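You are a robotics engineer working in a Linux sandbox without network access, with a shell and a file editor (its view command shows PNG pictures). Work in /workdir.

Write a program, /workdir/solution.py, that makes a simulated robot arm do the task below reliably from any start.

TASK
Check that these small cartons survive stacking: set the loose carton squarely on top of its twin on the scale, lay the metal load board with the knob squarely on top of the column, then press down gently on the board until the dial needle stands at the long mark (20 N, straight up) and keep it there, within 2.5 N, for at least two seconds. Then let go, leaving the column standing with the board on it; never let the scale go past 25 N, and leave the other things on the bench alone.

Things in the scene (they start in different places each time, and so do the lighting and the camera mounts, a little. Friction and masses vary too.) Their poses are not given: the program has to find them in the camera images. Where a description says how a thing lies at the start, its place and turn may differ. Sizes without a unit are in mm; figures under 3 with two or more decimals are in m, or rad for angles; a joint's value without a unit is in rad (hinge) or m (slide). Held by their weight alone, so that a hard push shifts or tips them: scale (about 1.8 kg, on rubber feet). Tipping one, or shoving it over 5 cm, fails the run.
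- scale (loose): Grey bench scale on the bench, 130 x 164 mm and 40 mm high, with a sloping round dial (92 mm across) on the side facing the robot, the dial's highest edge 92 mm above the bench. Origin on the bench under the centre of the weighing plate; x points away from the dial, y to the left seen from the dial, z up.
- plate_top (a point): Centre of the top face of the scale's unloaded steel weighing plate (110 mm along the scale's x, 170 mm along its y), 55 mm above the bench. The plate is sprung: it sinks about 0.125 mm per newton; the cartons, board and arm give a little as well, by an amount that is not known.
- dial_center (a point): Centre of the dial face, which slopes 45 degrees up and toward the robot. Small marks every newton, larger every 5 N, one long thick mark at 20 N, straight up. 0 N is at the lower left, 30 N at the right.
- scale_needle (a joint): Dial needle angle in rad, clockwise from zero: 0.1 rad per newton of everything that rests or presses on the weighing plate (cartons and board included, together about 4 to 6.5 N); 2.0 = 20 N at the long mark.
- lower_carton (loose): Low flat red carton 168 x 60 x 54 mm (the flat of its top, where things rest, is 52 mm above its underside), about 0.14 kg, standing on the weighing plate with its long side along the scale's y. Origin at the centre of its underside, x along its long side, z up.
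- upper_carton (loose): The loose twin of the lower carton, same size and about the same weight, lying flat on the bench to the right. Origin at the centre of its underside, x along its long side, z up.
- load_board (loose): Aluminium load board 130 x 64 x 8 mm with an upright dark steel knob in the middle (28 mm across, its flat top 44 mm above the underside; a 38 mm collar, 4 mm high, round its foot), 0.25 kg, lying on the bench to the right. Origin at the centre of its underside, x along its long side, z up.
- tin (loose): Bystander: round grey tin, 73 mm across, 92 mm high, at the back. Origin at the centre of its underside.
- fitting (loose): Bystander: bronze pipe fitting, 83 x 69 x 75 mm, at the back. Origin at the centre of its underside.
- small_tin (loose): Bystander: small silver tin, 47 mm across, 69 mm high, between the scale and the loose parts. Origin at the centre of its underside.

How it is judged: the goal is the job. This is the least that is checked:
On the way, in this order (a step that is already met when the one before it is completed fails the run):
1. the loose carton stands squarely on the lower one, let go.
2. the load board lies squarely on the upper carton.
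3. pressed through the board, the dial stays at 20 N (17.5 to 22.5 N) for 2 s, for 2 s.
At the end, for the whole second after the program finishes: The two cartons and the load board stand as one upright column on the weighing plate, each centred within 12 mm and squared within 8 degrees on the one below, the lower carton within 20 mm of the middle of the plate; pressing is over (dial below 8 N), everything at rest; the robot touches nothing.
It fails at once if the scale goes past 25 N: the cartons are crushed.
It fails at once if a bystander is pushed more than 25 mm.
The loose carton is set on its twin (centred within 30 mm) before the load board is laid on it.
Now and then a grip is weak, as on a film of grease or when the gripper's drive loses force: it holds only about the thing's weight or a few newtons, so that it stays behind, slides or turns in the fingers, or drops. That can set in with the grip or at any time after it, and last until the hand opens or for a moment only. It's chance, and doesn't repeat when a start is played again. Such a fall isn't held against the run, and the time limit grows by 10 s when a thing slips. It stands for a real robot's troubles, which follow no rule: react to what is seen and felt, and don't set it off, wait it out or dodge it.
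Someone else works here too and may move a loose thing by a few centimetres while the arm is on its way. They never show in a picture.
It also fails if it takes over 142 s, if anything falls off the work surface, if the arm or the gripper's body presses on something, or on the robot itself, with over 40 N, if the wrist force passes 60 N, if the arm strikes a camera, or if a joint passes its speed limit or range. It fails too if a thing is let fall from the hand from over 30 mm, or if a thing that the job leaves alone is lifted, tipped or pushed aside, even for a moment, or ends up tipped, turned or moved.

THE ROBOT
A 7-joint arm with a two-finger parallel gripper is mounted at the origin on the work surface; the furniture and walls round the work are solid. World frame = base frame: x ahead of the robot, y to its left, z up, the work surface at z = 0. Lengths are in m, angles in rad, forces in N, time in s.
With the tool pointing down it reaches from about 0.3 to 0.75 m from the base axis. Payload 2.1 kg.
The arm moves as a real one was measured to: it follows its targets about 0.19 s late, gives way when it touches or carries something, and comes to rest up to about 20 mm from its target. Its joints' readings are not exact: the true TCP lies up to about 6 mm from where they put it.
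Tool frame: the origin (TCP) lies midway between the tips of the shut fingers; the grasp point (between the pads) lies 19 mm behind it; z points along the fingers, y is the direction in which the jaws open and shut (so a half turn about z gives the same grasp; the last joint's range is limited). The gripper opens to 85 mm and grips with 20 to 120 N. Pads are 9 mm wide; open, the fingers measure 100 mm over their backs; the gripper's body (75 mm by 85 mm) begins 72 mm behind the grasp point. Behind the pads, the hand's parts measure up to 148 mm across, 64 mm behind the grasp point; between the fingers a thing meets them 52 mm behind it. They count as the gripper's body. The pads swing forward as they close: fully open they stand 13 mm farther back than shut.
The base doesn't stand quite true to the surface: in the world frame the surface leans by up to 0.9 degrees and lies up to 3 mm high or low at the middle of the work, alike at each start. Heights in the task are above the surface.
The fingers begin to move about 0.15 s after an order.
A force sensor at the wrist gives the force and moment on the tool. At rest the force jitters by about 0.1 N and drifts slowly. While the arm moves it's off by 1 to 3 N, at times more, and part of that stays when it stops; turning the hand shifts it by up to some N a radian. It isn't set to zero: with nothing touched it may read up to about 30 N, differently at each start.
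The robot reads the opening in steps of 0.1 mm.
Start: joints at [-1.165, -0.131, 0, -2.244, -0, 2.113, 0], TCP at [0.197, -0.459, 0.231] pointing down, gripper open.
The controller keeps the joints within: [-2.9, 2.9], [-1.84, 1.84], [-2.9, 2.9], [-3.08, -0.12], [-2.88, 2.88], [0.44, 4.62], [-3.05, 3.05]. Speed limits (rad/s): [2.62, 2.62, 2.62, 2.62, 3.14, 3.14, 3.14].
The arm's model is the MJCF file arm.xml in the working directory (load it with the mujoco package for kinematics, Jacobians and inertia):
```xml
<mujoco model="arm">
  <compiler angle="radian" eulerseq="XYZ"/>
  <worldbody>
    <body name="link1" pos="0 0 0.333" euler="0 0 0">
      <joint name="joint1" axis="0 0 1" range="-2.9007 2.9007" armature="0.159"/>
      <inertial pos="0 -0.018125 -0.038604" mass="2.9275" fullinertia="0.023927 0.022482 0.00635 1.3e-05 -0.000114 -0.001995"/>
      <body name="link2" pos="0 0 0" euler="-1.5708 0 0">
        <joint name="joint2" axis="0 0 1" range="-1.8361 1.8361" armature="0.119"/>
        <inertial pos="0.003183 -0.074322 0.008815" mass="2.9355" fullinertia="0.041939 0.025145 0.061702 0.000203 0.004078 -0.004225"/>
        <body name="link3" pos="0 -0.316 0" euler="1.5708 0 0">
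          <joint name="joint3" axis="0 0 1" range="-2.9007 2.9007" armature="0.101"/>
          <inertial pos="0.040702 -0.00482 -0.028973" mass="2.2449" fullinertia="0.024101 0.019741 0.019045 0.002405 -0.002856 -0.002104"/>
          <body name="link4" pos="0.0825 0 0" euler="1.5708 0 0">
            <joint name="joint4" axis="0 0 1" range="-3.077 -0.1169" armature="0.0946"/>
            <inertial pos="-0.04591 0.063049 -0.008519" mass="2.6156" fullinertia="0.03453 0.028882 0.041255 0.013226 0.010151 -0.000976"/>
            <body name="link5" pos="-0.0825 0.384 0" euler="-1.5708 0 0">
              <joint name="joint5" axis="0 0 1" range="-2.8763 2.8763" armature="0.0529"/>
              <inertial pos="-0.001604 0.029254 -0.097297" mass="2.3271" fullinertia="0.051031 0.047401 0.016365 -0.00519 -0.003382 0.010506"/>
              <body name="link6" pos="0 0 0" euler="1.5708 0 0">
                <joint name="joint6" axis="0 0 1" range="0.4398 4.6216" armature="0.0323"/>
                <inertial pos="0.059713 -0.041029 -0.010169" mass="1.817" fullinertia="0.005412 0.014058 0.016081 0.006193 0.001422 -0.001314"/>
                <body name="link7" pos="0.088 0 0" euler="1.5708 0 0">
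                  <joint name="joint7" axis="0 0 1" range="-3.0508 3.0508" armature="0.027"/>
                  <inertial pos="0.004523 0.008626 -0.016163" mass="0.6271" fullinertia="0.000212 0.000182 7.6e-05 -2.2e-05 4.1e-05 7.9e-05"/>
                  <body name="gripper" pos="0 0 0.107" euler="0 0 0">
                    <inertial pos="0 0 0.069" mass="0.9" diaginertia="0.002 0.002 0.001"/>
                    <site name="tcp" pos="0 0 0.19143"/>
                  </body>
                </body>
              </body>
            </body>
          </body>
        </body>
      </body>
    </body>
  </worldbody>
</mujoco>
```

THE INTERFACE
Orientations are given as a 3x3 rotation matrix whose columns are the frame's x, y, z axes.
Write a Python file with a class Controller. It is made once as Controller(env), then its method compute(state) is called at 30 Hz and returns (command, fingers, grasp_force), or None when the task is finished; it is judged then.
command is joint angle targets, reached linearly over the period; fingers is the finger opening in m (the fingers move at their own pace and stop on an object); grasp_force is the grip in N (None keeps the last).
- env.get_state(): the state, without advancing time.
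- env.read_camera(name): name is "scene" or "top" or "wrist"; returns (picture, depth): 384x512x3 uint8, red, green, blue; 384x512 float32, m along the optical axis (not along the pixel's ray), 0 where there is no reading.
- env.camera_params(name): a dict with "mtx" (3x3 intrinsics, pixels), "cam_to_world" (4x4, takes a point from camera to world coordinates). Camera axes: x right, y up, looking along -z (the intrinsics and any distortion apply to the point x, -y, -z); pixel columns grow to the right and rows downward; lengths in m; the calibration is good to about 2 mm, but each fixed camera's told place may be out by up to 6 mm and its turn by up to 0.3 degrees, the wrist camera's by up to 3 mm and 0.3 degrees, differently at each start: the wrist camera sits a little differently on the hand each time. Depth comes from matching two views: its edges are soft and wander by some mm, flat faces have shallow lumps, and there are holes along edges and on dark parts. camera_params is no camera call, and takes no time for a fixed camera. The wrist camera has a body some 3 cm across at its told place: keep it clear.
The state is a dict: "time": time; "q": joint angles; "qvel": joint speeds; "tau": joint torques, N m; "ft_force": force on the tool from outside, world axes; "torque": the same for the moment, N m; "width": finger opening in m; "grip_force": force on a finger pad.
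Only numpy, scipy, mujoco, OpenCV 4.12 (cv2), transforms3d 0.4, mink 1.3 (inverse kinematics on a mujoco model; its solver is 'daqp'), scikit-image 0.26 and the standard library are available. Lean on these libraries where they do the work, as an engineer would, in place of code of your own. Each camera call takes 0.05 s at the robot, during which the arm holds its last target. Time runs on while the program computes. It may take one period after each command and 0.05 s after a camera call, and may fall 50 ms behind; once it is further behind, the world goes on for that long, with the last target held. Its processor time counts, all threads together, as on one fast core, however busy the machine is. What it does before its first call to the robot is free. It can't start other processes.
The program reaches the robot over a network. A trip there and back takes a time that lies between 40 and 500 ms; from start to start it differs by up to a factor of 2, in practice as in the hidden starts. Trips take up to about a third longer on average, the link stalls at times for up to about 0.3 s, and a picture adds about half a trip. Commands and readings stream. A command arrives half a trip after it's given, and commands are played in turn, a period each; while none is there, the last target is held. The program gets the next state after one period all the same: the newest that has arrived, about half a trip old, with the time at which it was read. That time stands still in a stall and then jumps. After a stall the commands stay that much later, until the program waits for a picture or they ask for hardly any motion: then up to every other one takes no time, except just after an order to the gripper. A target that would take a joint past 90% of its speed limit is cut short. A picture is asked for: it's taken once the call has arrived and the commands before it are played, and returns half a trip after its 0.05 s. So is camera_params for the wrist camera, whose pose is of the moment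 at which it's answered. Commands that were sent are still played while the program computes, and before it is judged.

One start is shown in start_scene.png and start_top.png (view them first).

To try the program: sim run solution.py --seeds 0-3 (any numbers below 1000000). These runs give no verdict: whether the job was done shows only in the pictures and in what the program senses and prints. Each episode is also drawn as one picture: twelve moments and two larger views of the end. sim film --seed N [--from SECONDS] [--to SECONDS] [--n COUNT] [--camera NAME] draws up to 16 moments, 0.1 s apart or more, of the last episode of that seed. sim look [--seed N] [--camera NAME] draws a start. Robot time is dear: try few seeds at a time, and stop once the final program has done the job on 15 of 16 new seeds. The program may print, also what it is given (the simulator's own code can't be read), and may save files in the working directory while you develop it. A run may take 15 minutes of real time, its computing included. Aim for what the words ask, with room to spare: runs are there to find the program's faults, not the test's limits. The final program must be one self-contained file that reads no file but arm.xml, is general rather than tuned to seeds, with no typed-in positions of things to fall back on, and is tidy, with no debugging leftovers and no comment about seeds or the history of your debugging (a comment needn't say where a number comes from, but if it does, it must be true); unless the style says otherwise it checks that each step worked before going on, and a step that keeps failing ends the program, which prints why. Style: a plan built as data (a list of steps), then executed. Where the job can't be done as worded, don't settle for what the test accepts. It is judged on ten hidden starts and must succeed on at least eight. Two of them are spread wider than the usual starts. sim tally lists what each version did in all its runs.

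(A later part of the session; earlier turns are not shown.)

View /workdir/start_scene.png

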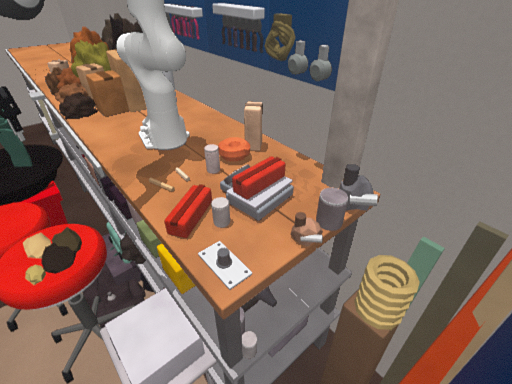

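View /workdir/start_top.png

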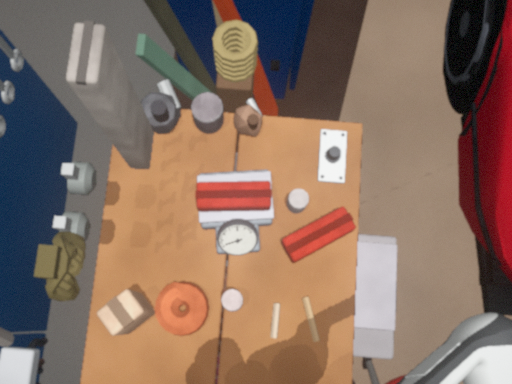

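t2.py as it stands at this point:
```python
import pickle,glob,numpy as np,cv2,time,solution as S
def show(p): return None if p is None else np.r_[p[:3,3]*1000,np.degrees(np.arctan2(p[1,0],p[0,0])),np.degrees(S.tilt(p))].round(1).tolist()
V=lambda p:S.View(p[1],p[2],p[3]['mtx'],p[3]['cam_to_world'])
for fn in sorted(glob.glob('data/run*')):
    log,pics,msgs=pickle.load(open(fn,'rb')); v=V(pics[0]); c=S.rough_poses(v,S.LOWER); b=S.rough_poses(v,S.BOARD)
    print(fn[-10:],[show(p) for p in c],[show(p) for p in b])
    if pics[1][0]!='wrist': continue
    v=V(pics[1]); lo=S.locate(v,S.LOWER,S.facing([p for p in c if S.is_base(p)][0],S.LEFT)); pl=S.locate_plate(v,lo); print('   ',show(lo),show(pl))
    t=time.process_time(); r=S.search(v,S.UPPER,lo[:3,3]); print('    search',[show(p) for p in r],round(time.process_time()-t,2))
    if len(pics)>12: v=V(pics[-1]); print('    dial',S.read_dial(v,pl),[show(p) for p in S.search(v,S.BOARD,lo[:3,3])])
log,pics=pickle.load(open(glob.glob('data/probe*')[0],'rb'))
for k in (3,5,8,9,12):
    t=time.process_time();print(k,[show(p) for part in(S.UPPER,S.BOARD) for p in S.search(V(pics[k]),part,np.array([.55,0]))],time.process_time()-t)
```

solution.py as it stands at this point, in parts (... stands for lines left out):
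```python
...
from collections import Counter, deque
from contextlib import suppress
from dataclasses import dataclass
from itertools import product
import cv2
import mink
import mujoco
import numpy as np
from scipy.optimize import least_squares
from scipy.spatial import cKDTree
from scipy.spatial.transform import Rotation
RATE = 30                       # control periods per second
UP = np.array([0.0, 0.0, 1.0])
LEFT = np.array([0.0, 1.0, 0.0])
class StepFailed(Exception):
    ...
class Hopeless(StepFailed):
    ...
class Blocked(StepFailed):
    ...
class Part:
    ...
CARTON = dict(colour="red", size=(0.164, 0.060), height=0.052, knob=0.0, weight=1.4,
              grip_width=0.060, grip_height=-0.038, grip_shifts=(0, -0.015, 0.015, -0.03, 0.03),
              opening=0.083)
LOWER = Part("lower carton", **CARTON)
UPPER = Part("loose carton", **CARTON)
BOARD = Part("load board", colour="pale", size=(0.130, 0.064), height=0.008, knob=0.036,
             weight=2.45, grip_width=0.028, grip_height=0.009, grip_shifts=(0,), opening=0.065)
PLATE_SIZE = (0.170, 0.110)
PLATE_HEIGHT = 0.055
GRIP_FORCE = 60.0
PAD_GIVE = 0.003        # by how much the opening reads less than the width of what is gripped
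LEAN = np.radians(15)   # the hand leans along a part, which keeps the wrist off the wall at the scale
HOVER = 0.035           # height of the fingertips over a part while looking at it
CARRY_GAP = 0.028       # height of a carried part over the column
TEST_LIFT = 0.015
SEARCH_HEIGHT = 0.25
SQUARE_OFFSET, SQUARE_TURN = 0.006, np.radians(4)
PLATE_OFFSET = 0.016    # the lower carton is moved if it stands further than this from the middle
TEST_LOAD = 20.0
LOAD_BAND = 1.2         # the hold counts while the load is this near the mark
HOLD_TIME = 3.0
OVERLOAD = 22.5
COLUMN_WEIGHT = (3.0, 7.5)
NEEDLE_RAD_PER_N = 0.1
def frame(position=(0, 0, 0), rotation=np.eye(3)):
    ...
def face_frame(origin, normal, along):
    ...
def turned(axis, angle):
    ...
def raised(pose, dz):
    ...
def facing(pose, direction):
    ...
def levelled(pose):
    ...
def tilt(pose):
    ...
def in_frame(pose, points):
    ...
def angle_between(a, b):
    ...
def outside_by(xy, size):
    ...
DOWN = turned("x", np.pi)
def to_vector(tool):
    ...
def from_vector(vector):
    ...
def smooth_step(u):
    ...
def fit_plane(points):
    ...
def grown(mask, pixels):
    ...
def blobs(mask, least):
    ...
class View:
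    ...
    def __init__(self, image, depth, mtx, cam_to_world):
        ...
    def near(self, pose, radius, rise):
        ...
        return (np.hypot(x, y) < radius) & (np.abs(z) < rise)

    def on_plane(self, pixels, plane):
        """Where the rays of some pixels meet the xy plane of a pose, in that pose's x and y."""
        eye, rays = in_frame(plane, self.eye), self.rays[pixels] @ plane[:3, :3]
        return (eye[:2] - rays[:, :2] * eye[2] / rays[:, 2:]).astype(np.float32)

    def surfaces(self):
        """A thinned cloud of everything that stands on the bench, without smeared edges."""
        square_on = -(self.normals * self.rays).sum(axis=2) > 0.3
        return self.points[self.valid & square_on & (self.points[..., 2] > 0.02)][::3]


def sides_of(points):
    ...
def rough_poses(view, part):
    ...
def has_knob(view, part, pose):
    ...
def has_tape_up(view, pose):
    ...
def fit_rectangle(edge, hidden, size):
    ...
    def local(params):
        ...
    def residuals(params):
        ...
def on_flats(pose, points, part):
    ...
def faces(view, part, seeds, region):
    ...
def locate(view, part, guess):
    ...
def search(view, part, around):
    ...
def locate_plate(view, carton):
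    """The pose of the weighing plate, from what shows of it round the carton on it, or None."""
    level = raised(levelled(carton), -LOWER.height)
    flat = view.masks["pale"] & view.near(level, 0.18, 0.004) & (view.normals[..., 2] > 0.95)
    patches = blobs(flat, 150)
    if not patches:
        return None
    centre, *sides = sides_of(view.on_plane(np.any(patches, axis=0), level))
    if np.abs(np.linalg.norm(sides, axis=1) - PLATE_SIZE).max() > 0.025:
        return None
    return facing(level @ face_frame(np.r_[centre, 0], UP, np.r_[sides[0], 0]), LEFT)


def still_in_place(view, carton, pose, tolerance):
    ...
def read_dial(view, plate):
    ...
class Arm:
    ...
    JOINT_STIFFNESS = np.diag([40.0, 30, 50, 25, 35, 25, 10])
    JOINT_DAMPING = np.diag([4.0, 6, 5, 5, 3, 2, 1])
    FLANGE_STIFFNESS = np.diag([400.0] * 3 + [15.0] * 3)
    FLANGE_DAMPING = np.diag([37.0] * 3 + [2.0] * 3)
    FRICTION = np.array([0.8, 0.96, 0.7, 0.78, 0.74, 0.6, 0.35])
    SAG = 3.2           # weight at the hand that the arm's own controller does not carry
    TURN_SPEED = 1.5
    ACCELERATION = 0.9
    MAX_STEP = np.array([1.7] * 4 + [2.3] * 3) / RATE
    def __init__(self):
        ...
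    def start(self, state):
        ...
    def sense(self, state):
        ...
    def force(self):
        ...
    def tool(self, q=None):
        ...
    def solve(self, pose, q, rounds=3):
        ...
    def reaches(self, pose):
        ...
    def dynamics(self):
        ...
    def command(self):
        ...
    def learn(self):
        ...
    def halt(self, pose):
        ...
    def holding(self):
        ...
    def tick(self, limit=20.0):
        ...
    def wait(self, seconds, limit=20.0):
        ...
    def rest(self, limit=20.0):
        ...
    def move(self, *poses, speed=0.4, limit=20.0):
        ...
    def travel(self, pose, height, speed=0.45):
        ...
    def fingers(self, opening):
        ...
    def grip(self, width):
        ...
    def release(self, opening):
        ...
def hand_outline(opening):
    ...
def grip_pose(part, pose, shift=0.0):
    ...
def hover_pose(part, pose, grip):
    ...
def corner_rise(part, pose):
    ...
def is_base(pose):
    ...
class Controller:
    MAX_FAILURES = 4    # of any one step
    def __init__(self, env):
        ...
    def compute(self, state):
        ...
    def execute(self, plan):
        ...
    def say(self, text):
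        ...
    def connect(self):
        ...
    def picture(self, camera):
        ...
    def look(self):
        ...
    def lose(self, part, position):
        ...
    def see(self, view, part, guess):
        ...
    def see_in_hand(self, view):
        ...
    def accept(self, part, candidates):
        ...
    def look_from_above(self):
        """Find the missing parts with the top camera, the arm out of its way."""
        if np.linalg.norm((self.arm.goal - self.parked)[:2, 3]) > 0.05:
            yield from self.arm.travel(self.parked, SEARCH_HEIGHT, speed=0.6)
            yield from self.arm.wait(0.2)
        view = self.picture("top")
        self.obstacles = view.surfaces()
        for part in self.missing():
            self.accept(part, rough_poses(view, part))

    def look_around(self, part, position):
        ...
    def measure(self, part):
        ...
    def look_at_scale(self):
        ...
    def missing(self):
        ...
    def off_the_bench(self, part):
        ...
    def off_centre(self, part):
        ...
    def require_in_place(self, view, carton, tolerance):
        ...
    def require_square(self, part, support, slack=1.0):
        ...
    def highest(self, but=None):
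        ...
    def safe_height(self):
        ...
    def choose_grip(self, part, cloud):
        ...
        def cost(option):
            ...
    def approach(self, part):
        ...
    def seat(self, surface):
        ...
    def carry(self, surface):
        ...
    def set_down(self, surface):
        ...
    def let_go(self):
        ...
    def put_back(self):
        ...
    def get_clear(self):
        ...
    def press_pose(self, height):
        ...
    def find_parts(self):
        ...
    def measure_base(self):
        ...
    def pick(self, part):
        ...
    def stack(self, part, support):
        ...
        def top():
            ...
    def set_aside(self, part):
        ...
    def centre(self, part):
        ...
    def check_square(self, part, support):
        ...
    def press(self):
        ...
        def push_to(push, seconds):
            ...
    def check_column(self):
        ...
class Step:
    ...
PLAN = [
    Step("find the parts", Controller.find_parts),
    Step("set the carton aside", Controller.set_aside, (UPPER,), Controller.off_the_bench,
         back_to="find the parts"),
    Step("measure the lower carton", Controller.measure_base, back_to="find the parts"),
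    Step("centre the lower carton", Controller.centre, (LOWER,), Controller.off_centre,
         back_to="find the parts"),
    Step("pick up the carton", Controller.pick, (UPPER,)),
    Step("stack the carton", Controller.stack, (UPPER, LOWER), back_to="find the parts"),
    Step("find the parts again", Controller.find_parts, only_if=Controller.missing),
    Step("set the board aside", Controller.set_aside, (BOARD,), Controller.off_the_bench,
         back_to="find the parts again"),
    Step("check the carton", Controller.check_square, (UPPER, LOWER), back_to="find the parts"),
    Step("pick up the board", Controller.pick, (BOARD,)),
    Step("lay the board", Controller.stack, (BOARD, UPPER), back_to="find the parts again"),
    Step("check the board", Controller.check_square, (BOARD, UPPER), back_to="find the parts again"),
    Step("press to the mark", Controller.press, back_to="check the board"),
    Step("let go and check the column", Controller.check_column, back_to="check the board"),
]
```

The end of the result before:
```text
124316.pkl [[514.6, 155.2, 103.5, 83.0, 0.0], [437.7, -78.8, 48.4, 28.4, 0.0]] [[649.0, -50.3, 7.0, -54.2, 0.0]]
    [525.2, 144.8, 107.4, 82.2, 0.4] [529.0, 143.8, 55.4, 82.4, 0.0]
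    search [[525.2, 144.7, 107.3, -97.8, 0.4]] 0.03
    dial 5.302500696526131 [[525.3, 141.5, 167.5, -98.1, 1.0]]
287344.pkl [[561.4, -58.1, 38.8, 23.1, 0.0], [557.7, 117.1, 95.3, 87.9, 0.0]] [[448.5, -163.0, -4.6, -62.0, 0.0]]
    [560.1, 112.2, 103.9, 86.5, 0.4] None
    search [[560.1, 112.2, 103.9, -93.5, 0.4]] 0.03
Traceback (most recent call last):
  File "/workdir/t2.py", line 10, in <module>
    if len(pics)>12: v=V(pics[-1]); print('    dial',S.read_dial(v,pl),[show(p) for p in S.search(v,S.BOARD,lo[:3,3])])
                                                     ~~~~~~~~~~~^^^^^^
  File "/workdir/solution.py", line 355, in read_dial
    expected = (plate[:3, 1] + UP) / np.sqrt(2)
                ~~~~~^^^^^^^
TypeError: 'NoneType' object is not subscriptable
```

```bash
cd /workdir; cat > t3.py <<'EOF'
import pickle,glob,numpy as np,cv2,time,solution as S
V=lambda p:S.View(p[1],p[2],p[3]['mtx'],p[3]['cam_to_world']); o=[]
for fn in sorted(glob.glob('data/run*')):
    log,pics,msgs=pickle.load(open(fn,'rb'))
    if pics[1][0]!='wrist': continue
    v=V(pics[1]); lo=pics[2][5]['lower carton']; level=S.raised(S.levelled(lo),-.052)
    flat = v.masks["pale"] & v.near(level, 0.18, 0.004) & (v.normals[..., 2] > 0.95)
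    im=v.image[...,::-1].copy(); im[flat]=(0,255,0); o.append(im[:300,60:450]); print(S.locate_plate(v,lo) is not None)
cv2.imwrite('m.png',np.vstack([np.hstack(o[:5]),np.hstack(o[5:10])]))
EOF
python t3.py
```

View /workdir/m.png

```text
True
False
True
False
True
True
True
True
True
True
```

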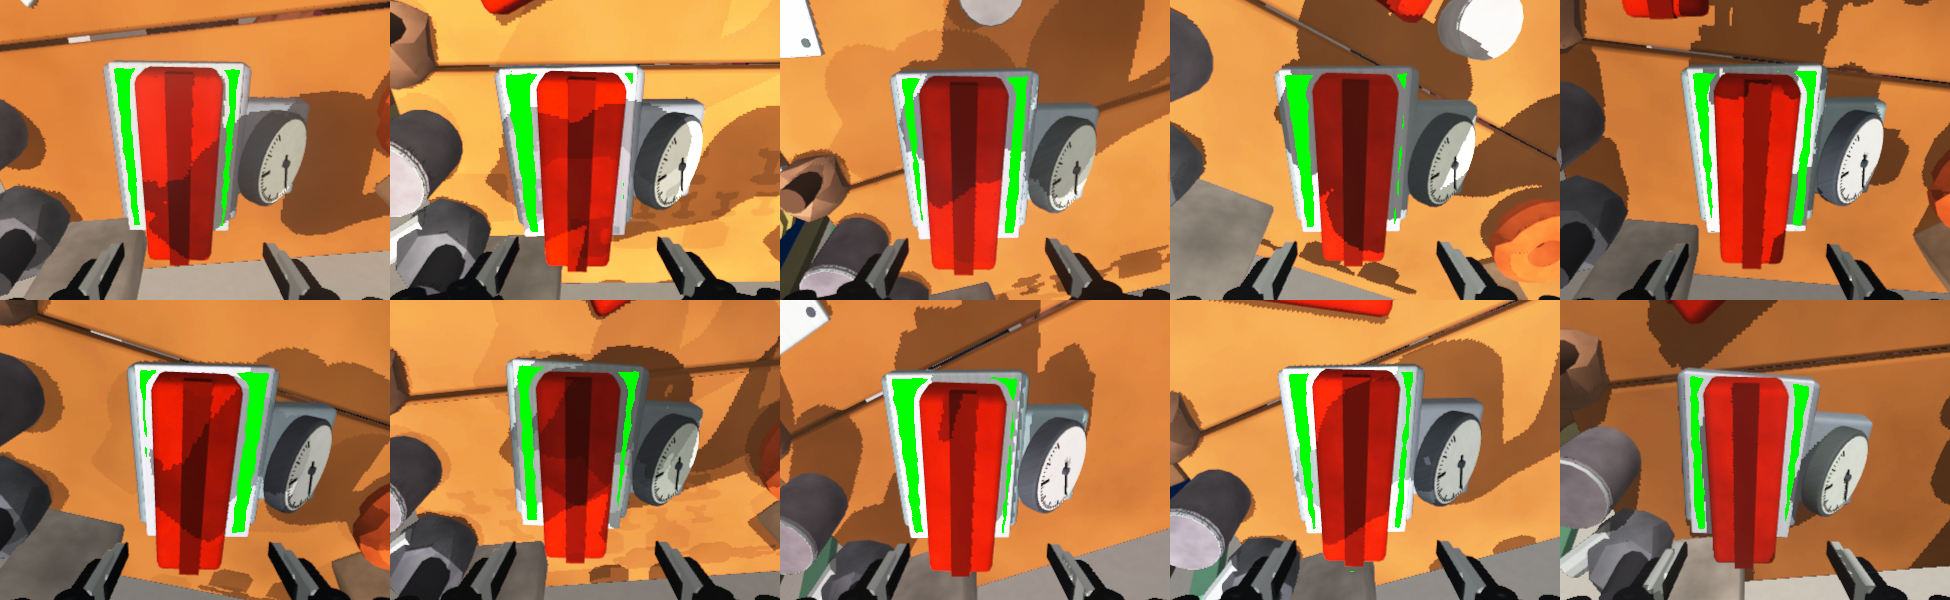

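```bash
cd /workdir; python - <<'EOF'
s=open('solution.py').read()
def rep(a,b):
    global s
    assert s.count(a)==1,(s.count(a),a); s=s.replace(a,b)
rep('''    flat = view.masks["pale"] & view.near(level, 0.18, 0.004) & (view.normals[..., 2] > 0.95)
    patches = blobs(flat, 150)
''','''    band = view.masks["pale"] & view.near(level, 0.18, 0.004)
    band = cv2.morphologyEx(band.astype(np.uint8), cv2.MORPH_OPEN, np.ones((5, 5), np.uint8))
    patches = [patch for patch in blobs(band, 100) if (view.normals[patch, 2] > 0.97).sum() > 10]
''')
rep("- PLATE_SIZE).max() > 0.025","- PLATE_SIZE).max() > 0.012")
rep('''    def surfaces(self):''','''    def stand_on_bench(self):
        """Take out the error in the camera's told height, so that the bench lies at zero."""
        z = self.points[..., 2]
        error = np.median(z[self.valid & (np.abs(z) < 0.03)])
        z -= error
        self.eye[2] -= error

    def surfaces(self):''')
rep('''        self.obstacles = view.surfaces()
''','''        view.stand_on_bench()
        self.obstacles = view.surfaces()
''')
open('solution.py','w').write(s)
EOF
sed -i 's/v=V(pics\[0\]); c=/v=V(pics[0]); v.stand_on_bench(); c=/' t2.py; python t2.py
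```

```text
124316.pkl [[514.5, 155.3, 106.8, 82.8, 0.0], [437.7, -78.8, 51.8, 28.4, 0.0]] [[649.0, -50.3, 10.4, -54.2, 0.0]]
    [525.2, 144.8, 107.4, 82.2, 0.4] [528.9, 145.4, 55.4, 82.4, 0.0]
    search [[525.2, 144.7, 107.3, -97.8, 0.4]] 0.04
    dial 5.306206674207612 [[525.3, 141.5, 167.5, -98.1, 1.0]]
287344.pkl [[555.6, 118.2, 107.7, 87.9, 0.0], [560.4, -58.2, 51.6, 23.1, 0.0]] [[448.5, -163.1, 8.3, -62.0, 0.0]]
    [560.1, 112.2, 103.9, 86.5, 0.4] [567.3, 113.0, 51.9, 89.1, 0.0]
    search [[560.1, 112.2, 103.9, -93.5, 0.4]] 0.03
    dial 5.299667398028474 [[559.7, 114.8, 164.6, -92.9, 0.9]]
287723.pkl [[418.5, -165.3, 48.9, -16.2, 0.0], [542.6, 36.9, 106.2, 71.1, 0.0]] [[653.7, -164.0, 8.7, 74.4, 0.0]]
    [549.6, 31.2, 103.7, 69.4, 0.4] [548.9, 32.8, 51.7, 71.4, 0.0]
    search [[549.6, 31.2, 103.7, -110.6, 0.5]] 0.03
    dial 5.44357991766713 [[550.1, 31.5, 164.0, -110.6, 0.9]]
287833.pkl [[524.1, 115.8, 105.1, -65.9, 0.0], [564.4, -112.5, 51.7, 85.3, 0.0]] [[432.6, -140.6, 8.8, 37.9, 0.0]]
    [531.3, 115.9, 107.6, 112.7, 0.8] [537.5, 117.0, 55.6, 115.1, 0.0]
    search [[531.3, 115.9, 107.6, 112.7, 0.9]] 0.03
    dial 5.2616697534544965 [[529.0, 114.5, 168.3, 113.1, 1.0]]
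287845.pkl [[527.4, 125.8, 106.6, -85.4, 0.0], [620.0, -68.9, 51.6, -81.9, 0.0]] [[496.9, -127.3, 8.8, -22.8, 0.0]]
    [527.5, 122.4, 105.3, 93.3, 0.7] [525.7, 120.1, 53.3, 96.2, 0.0]
    search [[527.6, 122.4, 105.3, 93.2, 0.6]] 0.03
    dial 5.417280746884208 [[530.1, 121.2, 164.9, 93.9, 0.8]]
347850.pkl [[531.7, 115.3, 106.6, -75.9, 0.0], [660.9, -140.1, 52.9, 50.9, 0.0]] [[488.8, -203.1, 9.5, 11.6, 0.0]]
    [535.4, 111.5, 108.1, 102.6, 0.7] [528.4, 107.7, 56.1, 103.7, 0.0]
    search [[535.4, 111.5, 108.1, 102.6, 0.7]] 0.03
    dial 5.015144085050496 [[534.2, 110.6, 168.5, 102.7, 1.0]]
348293.pkl [[520.0, 106.8, 106.3, 83.0, 0.0], [429.5, -68.7, 49.9, 22.9, 0.0]] [[647.9, -143.6, 9.8, 73.5, 0.0]]
    [524.8, 100.4, 106.6, 82.1, 0.3] [527.3, 97.4, 54.6, 80.6, 0.0]
    search [[524.9, 100.4, 106.6, -98.0, 0.4]] 0.03
    dial 5.640273272534229 [[523.9, 99.4, 166.9, -98.1, 1.0]]
521850.pkl [[522.6, 131.0, 104.6, 64.4, 0.0], [411.0, -68.4, 49.8, 82.8, 0.0]] [[618.1, -95.5, 5.3, -86.3, 0.0]]
    [531.9, 129.0, 106.6, 63.3, 0.3] [536.0, 123.3, 54.6, 65.4, 0.0]
    search [[532.0, 129.0, 106.6, -116.7, 0.3]] 0.03
521854.pkl [[573.5, 90.7, 106.6, -88.9, 0.0], [537.9, -93.9, 51.4, 11.2, 0.0]] [[658.3, -154.5, 10.8, 29.3, 0.0]]
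521857.pkl [[539.0, 113.7, 104.2, 67.8, 0.0], [531.2, -49.8, 49.6, -28.0, 0.0]] [[615.7, -178.3, 7.9, -5.6, 0.0]]
    [542.7, 104.9, 108.1, 66.3, 0.3] [545.9, 105.8, 56.1, 68.6, 0.0]
    search [[542.7, 104.9, 108.1, -113.7, 0.3]] 0.03
556649.pkl [[559.0, 112.6, 105.1, 82.8, 0.0], [558.8, -89.1, 48.9, 32.3, 0.0]] [[412.7, -100.7, 7.8, -83.8, 0.0]]
    [566.0, 112.3, 108.2, 81.7, 0.6] [568.2, 114.3, 56.2, 78.4, 0.0]
    search [[566.0, 112.3, 108.2, -98.4, 0.5]] 0.03
    dial 4.747350308823375 [[569.1, 113.4, 168.9, -98.2, 1.1]]
3 [[446.9, -95.7, 52.6, -152.5, 0.8], [529.3, 136.5, 105.0, -98.3, 0.7], [658.0, -70.4, 10.5, 123.8, 0.8]] 0.14489768700000027
5 [[442.4, -92.0, 54.6, -152.7, 1.5], [525.9, 139.9, 107.9, -98.7, 1.2], [654.4, -69.6, 14.4, 123.0, 2.7]] 0.14321036200000004
8 [[526.5, 142.6, 107.3, -98.0, 1.0], [443.8, -89.0, 53.9, -153.0, 1.2], [654.8, -66.5, 13.1, 123.8, 1.7]] 0.16961724700000014
9 [[445.0, -89.8, 53.8, -152.8, 1.1], [528.3, 141.9, 107.4, -98.1, 0.9], [656.4, -64.8, 12.7, 124.4, 0.9]] 0.17578536400000022
12 [[527.0, 144.9, 107.2, -98.0, 1.0], [653.8, -64.1, 13.1, 124.5, 1.3]] 0.2205001590000002
```

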